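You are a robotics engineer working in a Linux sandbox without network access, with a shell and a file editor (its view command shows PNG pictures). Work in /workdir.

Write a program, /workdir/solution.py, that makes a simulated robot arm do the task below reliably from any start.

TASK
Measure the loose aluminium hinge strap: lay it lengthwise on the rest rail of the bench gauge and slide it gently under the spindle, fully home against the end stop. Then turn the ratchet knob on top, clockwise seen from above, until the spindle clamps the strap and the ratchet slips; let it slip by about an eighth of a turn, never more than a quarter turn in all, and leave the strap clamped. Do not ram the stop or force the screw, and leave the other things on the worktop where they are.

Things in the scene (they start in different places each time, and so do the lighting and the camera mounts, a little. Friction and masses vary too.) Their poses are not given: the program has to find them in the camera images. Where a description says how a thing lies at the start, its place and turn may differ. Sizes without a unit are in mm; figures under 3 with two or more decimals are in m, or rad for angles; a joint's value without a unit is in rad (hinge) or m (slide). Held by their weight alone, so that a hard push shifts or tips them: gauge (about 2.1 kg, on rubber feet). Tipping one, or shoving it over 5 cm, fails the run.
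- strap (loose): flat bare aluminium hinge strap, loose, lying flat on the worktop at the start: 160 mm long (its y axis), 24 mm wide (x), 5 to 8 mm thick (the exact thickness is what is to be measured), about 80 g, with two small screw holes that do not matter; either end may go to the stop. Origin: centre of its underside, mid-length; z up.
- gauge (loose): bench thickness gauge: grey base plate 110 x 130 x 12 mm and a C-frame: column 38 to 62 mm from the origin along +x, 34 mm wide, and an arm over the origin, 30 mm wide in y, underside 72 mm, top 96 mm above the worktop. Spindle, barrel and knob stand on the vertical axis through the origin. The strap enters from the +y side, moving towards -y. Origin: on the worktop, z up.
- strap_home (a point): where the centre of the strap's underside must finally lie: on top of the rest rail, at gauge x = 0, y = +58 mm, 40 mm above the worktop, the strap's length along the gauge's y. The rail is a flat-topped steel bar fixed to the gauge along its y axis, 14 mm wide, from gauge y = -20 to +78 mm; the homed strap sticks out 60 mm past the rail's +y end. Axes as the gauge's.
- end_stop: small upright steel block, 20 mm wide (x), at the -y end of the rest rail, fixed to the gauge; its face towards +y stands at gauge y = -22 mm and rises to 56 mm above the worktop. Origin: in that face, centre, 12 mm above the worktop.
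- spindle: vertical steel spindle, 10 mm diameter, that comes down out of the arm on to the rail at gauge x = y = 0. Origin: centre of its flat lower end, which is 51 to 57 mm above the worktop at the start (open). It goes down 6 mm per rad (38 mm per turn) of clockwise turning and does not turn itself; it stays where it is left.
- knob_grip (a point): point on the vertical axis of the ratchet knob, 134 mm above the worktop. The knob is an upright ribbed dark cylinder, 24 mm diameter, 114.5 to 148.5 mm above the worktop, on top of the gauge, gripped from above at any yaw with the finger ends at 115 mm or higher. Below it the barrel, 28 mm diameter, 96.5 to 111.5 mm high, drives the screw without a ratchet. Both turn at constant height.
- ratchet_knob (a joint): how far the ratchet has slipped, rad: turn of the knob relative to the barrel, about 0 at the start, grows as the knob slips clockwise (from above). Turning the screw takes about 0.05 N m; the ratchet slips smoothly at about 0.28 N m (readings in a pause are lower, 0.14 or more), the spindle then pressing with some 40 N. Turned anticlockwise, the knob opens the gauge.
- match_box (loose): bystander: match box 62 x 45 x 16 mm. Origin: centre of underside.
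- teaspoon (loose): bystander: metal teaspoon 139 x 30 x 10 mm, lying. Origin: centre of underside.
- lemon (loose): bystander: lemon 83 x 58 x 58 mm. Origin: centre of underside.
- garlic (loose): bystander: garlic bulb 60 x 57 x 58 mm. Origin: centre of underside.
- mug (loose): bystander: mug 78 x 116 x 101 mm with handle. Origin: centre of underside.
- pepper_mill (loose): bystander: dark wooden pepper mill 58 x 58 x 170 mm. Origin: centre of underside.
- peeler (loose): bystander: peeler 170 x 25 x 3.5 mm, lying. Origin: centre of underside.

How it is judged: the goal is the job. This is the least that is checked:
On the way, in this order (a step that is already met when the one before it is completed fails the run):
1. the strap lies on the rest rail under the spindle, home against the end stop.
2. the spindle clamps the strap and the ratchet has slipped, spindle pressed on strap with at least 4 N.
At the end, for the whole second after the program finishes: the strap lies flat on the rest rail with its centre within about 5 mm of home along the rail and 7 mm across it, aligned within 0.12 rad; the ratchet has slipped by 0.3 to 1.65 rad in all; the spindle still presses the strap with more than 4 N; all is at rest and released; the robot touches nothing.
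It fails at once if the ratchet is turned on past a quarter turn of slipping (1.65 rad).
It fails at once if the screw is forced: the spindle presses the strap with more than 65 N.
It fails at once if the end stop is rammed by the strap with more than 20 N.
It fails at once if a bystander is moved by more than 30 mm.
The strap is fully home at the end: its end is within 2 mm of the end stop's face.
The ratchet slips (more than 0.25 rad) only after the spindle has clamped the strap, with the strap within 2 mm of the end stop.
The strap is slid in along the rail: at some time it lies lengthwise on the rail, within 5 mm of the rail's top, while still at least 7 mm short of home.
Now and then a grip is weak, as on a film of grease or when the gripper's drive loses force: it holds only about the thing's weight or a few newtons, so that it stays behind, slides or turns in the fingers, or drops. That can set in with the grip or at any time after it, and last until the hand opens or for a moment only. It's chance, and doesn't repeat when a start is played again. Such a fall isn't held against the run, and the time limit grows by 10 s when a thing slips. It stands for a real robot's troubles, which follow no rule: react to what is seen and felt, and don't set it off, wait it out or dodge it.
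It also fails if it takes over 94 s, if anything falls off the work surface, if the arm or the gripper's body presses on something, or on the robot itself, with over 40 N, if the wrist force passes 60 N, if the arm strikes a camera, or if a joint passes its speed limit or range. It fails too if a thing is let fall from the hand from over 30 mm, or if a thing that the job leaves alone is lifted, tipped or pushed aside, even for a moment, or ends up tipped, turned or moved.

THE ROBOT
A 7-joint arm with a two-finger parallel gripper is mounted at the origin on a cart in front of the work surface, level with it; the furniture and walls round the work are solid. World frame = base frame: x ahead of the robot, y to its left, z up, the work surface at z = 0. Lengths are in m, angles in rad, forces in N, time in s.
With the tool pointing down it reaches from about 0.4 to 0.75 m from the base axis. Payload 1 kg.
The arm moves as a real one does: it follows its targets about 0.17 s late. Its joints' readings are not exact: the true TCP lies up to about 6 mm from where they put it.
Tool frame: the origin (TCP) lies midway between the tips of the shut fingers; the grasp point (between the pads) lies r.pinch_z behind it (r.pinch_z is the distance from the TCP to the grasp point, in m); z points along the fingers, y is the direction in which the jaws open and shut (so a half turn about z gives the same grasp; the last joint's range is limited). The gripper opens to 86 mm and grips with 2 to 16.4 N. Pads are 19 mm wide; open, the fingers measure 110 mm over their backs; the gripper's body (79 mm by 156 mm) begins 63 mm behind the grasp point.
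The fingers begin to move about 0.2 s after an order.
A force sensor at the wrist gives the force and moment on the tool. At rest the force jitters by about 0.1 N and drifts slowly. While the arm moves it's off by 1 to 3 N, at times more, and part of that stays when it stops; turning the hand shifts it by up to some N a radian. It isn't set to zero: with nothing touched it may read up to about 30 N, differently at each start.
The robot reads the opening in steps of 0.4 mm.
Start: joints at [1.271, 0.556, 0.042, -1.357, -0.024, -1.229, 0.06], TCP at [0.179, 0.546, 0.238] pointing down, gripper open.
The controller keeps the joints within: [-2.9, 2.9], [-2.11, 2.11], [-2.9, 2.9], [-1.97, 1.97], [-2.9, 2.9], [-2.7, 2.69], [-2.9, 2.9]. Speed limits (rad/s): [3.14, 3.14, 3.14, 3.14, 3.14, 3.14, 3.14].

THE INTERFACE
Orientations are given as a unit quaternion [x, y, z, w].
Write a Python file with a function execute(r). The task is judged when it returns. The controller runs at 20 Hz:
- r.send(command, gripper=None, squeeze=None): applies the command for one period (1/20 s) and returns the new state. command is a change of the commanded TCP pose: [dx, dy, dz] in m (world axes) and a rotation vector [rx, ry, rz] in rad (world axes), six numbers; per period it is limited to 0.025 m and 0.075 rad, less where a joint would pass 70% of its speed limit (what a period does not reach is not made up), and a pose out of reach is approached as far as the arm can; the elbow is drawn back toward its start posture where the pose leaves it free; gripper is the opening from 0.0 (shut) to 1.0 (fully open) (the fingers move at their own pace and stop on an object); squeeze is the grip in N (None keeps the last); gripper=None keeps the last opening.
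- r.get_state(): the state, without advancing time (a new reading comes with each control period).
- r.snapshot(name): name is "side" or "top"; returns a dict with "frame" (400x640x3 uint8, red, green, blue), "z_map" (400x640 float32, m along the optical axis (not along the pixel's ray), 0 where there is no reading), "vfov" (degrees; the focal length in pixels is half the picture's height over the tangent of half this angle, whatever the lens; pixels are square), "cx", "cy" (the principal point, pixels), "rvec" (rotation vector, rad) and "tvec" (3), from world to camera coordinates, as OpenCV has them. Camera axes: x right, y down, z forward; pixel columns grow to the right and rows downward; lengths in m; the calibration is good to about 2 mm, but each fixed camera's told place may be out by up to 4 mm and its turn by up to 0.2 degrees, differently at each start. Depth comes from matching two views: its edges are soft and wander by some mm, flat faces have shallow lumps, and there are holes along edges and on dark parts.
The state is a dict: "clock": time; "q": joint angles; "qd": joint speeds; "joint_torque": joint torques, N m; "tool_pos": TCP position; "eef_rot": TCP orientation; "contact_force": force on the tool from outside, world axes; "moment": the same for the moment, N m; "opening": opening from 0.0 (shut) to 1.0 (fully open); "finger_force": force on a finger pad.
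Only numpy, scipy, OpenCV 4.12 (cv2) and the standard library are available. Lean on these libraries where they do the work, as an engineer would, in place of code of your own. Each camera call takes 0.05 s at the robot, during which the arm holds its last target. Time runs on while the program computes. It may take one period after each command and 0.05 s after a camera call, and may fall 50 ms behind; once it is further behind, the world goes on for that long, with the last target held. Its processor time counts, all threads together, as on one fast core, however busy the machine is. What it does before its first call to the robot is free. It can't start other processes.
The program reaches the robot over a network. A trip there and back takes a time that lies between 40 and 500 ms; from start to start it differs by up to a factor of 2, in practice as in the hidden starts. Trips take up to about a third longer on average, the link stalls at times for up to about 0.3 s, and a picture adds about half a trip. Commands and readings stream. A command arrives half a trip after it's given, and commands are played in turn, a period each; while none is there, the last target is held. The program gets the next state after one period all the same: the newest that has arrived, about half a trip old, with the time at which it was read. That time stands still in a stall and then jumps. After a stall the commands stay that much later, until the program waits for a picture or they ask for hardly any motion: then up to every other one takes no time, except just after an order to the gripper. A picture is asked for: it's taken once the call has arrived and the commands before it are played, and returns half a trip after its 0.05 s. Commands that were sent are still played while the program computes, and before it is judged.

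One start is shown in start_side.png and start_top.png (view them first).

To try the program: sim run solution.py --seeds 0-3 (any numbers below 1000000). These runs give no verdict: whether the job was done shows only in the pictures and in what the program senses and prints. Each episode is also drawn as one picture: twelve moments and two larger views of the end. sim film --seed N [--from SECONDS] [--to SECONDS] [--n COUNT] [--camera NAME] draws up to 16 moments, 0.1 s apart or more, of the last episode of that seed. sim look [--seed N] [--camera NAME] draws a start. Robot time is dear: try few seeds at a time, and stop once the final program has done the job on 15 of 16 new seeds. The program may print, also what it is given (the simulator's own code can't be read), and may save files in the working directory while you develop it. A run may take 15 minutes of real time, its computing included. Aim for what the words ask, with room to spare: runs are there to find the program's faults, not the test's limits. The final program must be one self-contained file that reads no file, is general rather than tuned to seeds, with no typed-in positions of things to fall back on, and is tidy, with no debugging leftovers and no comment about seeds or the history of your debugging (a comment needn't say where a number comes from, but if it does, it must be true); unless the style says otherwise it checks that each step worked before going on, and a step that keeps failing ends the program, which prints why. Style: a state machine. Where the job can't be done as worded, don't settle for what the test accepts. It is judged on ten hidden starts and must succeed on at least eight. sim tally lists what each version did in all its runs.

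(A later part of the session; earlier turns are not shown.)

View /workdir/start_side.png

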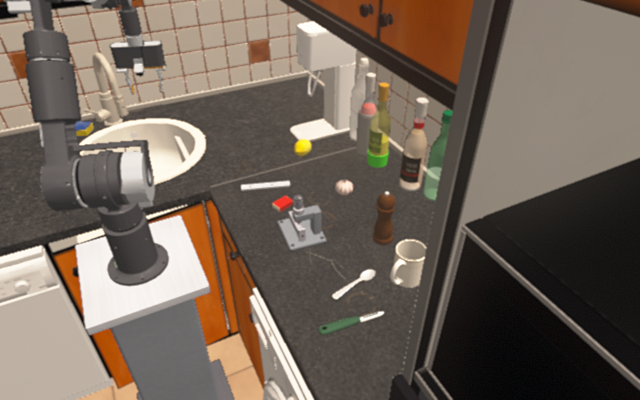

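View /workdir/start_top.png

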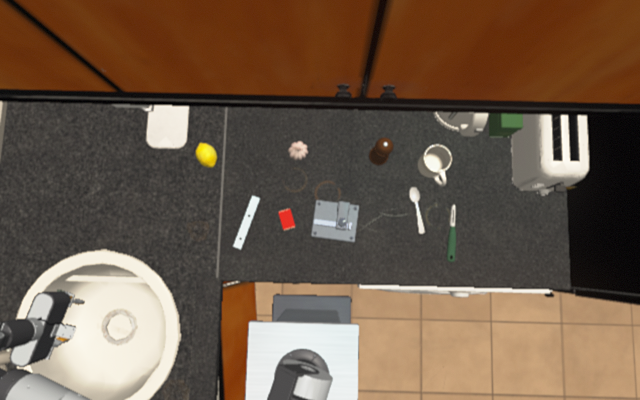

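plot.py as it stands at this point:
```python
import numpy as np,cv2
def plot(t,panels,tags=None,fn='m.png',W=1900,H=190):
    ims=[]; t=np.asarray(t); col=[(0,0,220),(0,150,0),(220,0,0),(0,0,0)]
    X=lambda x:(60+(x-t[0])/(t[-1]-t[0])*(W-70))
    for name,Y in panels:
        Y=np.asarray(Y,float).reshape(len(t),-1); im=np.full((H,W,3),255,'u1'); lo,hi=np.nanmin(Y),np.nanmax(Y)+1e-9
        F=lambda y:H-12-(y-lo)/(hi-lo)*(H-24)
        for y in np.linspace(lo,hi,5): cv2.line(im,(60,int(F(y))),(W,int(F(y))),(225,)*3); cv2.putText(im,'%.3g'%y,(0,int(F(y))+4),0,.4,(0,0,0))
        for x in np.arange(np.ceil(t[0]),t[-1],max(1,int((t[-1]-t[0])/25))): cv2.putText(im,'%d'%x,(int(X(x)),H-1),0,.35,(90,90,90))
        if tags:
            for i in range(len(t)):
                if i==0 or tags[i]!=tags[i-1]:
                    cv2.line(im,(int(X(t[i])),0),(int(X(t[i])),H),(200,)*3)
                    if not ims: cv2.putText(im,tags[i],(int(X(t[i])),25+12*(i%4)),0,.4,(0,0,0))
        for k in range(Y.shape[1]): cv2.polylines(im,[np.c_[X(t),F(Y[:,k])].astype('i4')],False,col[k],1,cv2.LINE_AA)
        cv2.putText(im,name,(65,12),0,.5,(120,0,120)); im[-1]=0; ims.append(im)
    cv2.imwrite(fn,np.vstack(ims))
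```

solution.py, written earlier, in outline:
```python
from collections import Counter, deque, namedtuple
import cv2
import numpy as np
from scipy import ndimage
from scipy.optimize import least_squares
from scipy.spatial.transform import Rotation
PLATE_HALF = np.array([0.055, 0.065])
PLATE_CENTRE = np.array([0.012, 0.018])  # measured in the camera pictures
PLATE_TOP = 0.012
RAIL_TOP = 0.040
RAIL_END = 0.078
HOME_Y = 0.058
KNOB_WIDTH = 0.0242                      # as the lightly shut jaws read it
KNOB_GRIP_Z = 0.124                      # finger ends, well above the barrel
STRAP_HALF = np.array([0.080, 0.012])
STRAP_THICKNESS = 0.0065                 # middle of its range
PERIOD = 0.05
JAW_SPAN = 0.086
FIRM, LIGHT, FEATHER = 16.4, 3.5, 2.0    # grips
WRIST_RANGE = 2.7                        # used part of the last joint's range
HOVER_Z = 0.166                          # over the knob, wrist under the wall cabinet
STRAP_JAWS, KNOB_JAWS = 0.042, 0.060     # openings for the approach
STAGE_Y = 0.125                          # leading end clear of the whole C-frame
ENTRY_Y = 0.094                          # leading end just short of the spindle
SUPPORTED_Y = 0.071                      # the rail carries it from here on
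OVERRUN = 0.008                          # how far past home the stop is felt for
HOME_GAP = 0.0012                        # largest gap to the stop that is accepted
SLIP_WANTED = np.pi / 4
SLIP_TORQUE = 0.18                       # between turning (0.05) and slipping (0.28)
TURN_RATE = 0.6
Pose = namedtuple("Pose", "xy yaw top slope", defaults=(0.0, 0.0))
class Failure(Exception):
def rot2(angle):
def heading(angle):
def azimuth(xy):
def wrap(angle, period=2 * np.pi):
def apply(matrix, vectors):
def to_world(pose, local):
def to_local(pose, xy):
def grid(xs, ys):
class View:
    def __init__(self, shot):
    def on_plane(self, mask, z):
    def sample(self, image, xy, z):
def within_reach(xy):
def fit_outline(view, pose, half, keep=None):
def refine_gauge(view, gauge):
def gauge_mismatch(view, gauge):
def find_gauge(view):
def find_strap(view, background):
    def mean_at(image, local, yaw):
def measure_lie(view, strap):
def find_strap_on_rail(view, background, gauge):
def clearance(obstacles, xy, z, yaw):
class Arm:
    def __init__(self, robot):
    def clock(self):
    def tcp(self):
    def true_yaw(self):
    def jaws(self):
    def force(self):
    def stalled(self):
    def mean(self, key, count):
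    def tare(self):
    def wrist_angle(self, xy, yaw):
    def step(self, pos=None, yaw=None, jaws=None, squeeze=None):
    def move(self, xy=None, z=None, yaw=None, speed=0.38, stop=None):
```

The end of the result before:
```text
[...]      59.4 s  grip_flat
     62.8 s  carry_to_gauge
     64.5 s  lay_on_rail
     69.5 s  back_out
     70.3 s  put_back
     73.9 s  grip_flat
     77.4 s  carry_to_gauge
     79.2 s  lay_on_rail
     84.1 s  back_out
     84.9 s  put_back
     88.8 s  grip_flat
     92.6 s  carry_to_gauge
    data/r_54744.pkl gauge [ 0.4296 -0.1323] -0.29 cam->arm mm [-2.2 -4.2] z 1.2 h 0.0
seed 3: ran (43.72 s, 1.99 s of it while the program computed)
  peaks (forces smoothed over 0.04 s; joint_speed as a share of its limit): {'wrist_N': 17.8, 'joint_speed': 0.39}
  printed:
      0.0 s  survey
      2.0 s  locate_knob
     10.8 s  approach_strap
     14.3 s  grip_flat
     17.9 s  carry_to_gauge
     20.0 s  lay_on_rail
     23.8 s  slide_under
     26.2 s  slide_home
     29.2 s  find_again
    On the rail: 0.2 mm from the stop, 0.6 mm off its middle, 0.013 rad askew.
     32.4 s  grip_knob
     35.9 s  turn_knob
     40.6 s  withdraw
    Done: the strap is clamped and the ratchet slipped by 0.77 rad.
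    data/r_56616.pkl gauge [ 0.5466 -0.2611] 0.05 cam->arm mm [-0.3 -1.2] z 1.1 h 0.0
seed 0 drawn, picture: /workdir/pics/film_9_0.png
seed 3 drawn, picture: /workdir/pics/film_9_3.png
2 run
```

```bash
cd /workdir; cat > p3.py <<'E'
import pickle,sys
from plot import *
from solution import *
L,sh,o=pickle.load(open(sys.argv[1],'rb'))
a,b=(float(sys.argv[2]),float(sys.argv[3])) if len(sys.argv)>2 else (0,200)
f0=L[0]['contact_force'];m0=L[0]['moment']
L=[l for l in L if a<=l['clock']<=b]; G=Pose(*o['gauge'])
g=lambda k:np.array([l[k] for l in L]); t=g('clock')
loc=lambda P:np.c_[apply(rot2(-G.yaw),P[:,:2]),P[:,2]]
P=to_local(G,g('tool_pos')[:,:2])*1e3; C=to_local(G,g('cmd')[:,:2])*1e3
yaw=np.unwrap([azimuth(Rotation.from_quat(q).as_matrix()[:,0]) for q in g('eef_rot')])
Z=np.c_[g('tool_pos')[:,2]-o['z'],g('cmd')[:,2]-o['z']]*1e3
zr=(float(sys.argv[4]),float(sys.argv[5])) if len(sys.argv)>4 else (-10,300)
plot(t,[('x',np.clip(np.c_[P[:,0],C[:,0]],-6,6)),('y',np.clip(np.c_[P[:,1],C[:,1]],-6 if zr[0]>100 else 45,6 if zr[0]>100 else 130)),('z',np.clip(Z,*zr)),('yaw',np.c_[yaw]),('F gauge',np.clip(loc(g('contact_force')-f0),-10,10)),('M',loc(g('moment')-m0)[:,:2]),('Mz',(g('moment')-m0)[:,2]),('open,ff',np.c_[np.minimum(g('opening')*86,30),g('finger_force')])],[l['tag'] for l in L],fn=sys.argv[6] if len(sys.argv)>6 else 'm.png',H=170)
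E
python3 p3.py data/r_54744.pkl 18 45 34 56;python3 p3.py data/r_56616.pkl 19 30 34 56 m2.png
```

View /workdir/m.png

View /workdir/m2.png

View /workdir/pics/film_9_0.png

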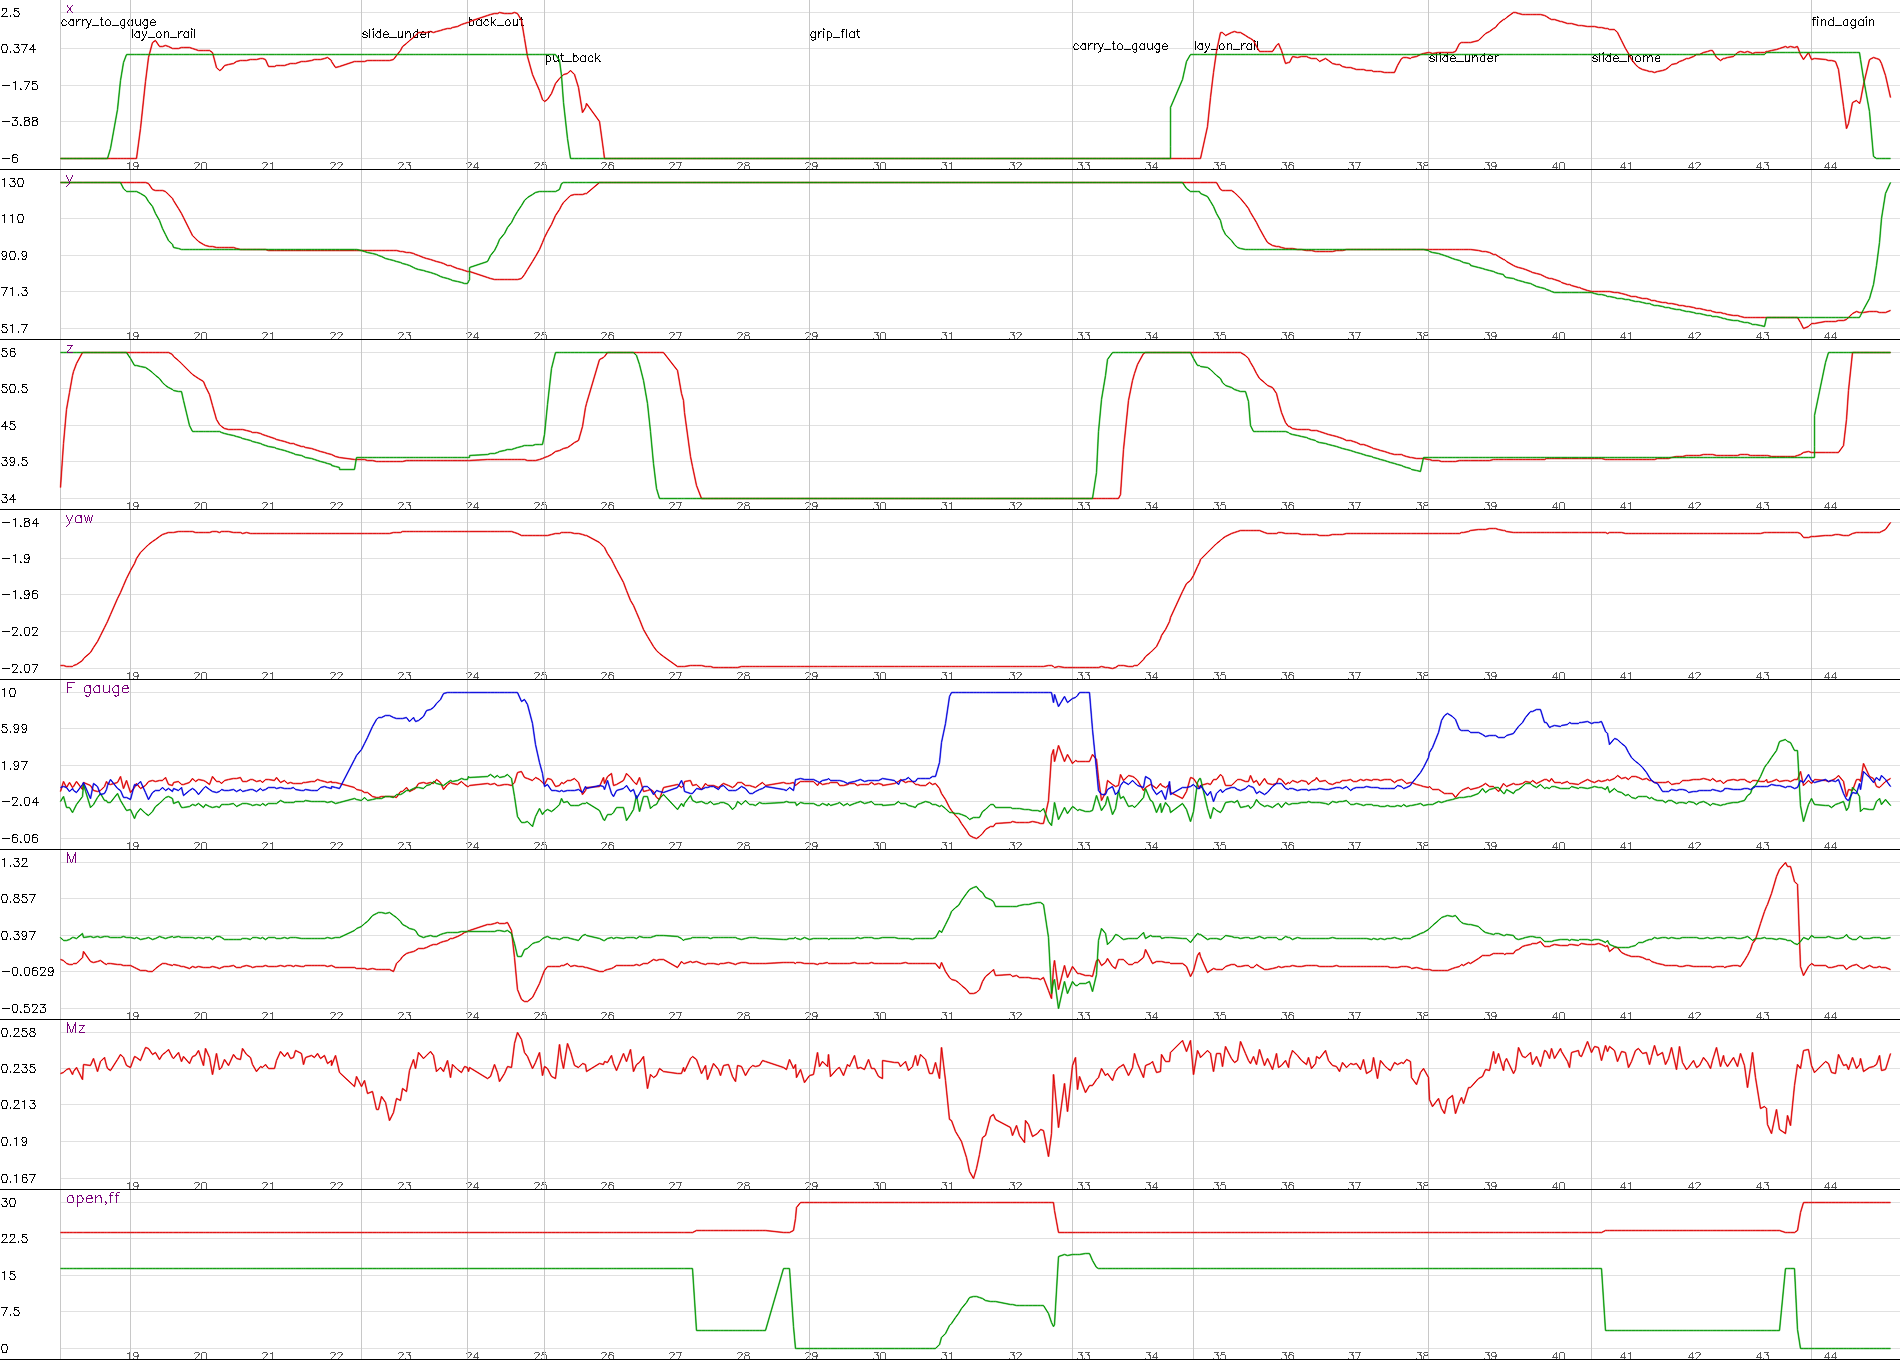

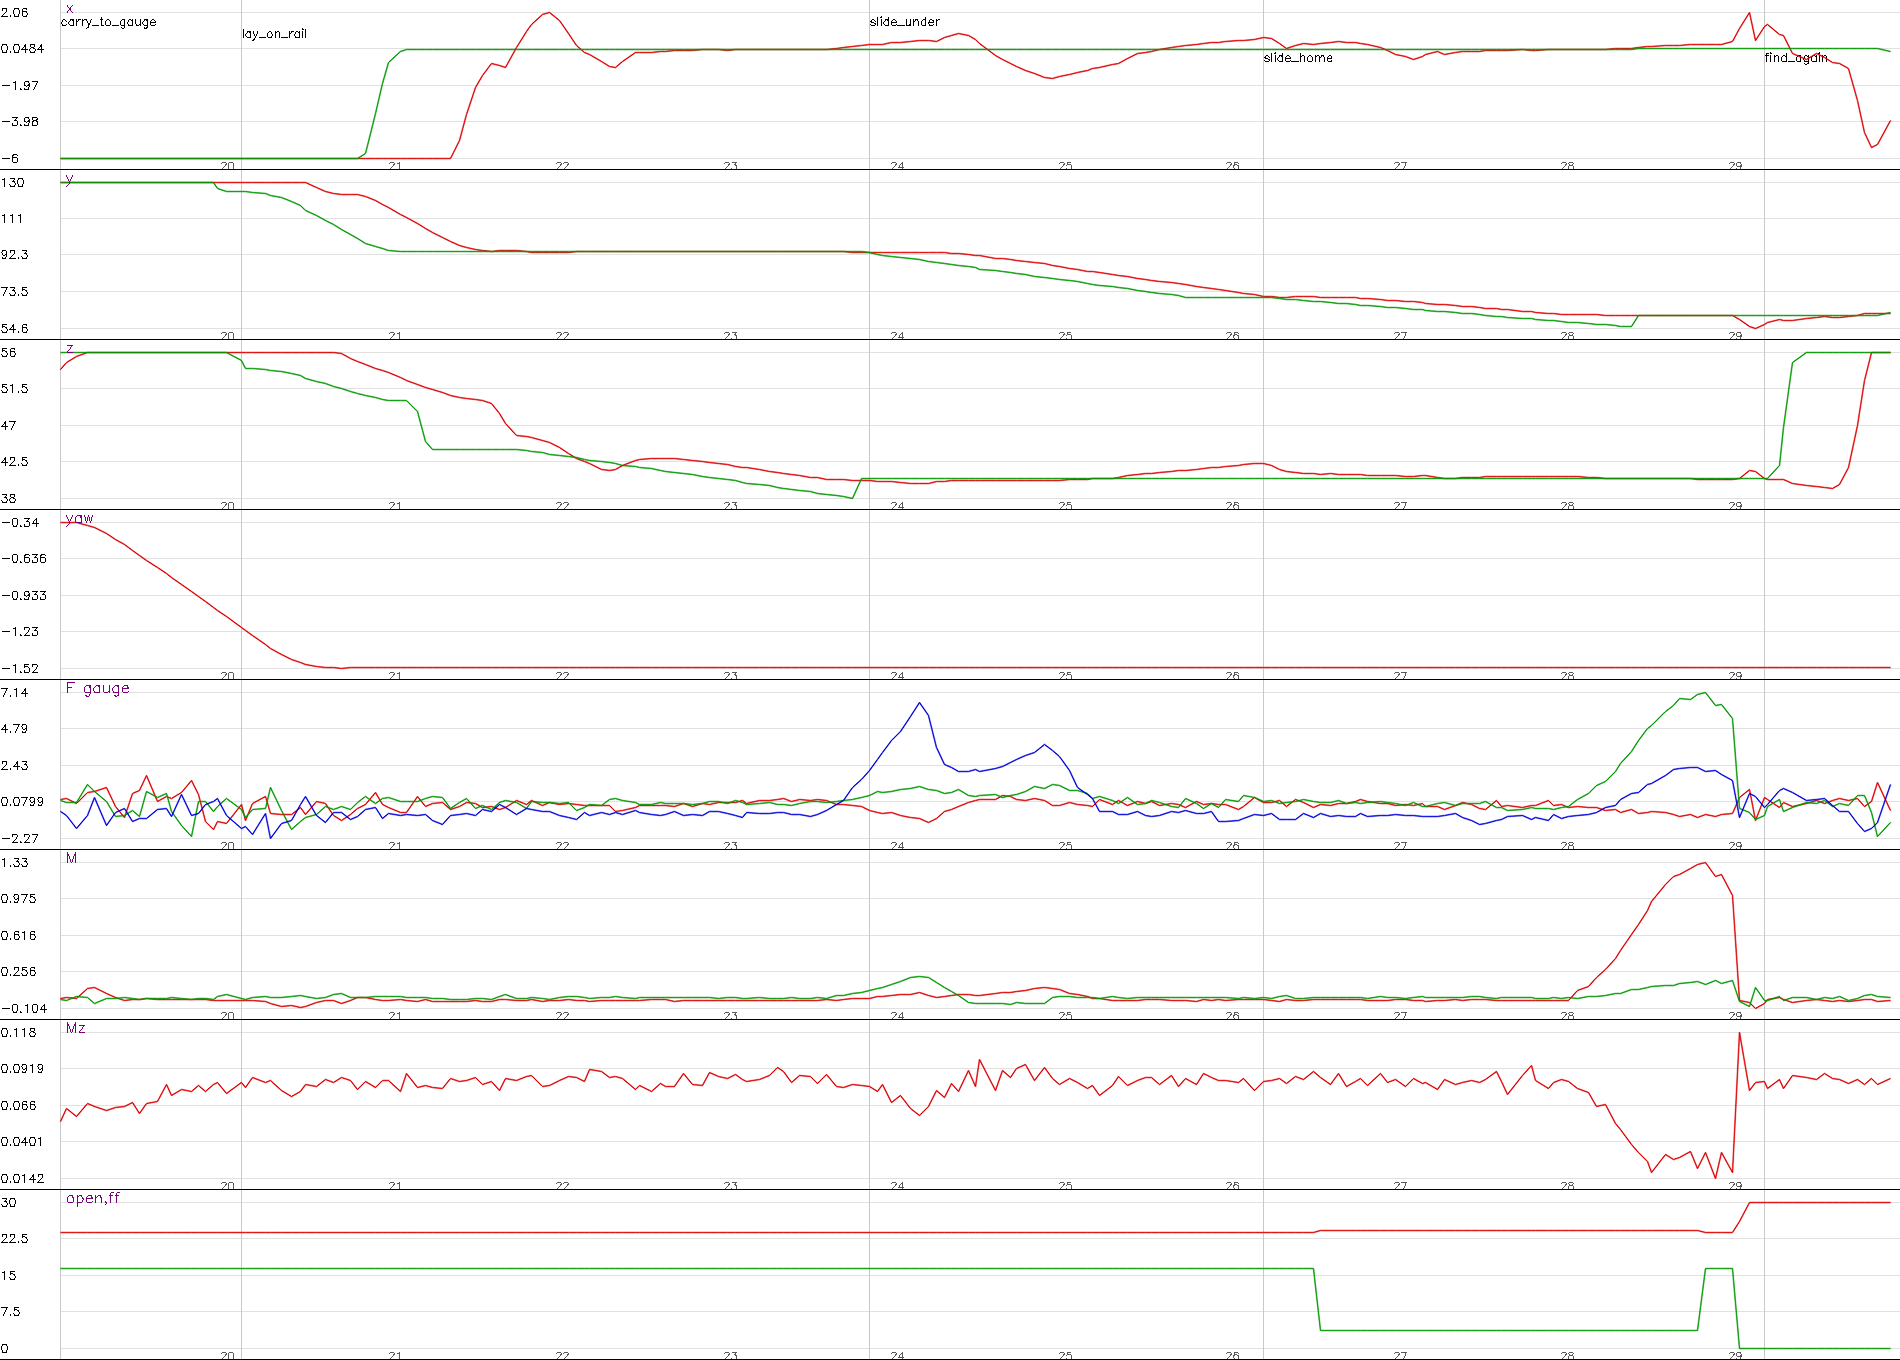

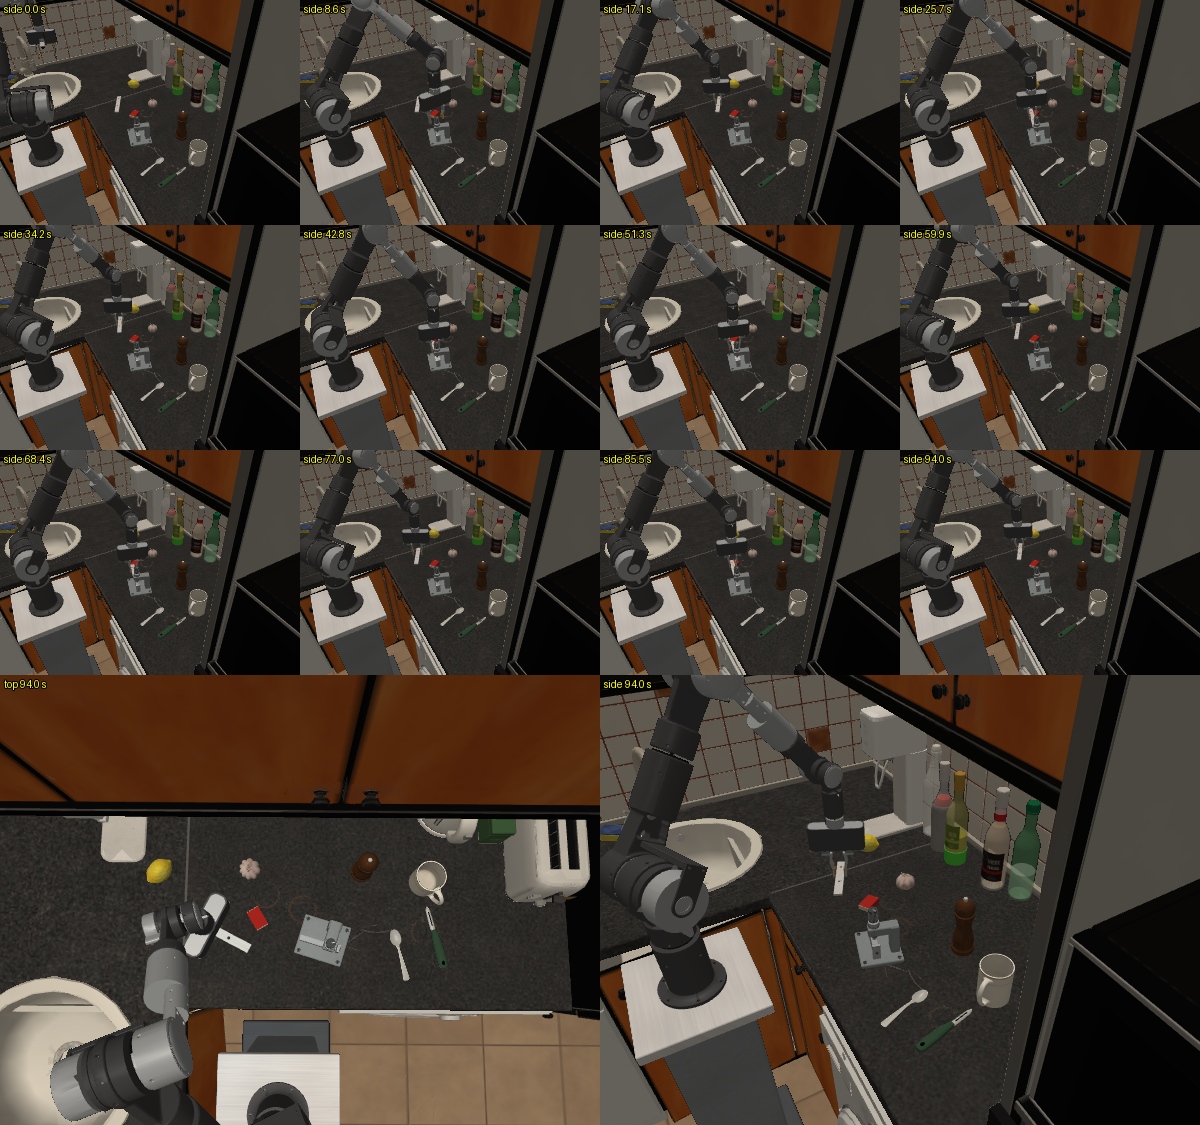

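```bash
cd /workdir; python3 p3.py data/r_56616.pkl 29 44 118 130 m2.png; cat > p4.py <<'E'
import pickle,sys
from solution import *
ims=[]
for fn in sys.argv[1:]:
    L,sh,o=pickle.load(open(fn,'rb')); im=np.full((400,900,3),255,'u1'); m0=L[0]['moment'][2]
    for i,l in enumerate(L):
        c=cv2.applyColorMap(np.uint8([[255*i/len(L)]]),cv2.COLORMAP_TURBO)[0,0].tolist()
        cv2.circle(im,(int(450+l['q'][6]*150),int(280-(l['moment'][2]-m0)*600)),2,c,-1)
    for y in np.arange(-.2,.5,.1): cv2.line(im,(0,int(280-y*600)),(900,int(280-y*600)),(200,)*3)
    for x in range(-2,3): cv2.line(im,(450+150*x,0),(450+150*x,400),(200,)*3)
    ims.append(np.hstack([im,cv2.resize(sh[min(1,len(sh)-1)][1]['frame'][130:330,130:480,::-1],None,fx=2,fy=2)]))
cv2.imwrite('m.png',np.vstack(ims))
E
python3 p4.py data/r_54744.pkl data/r_56616.pkl
```

View /workdir/m.png

View /workdir/m2.png

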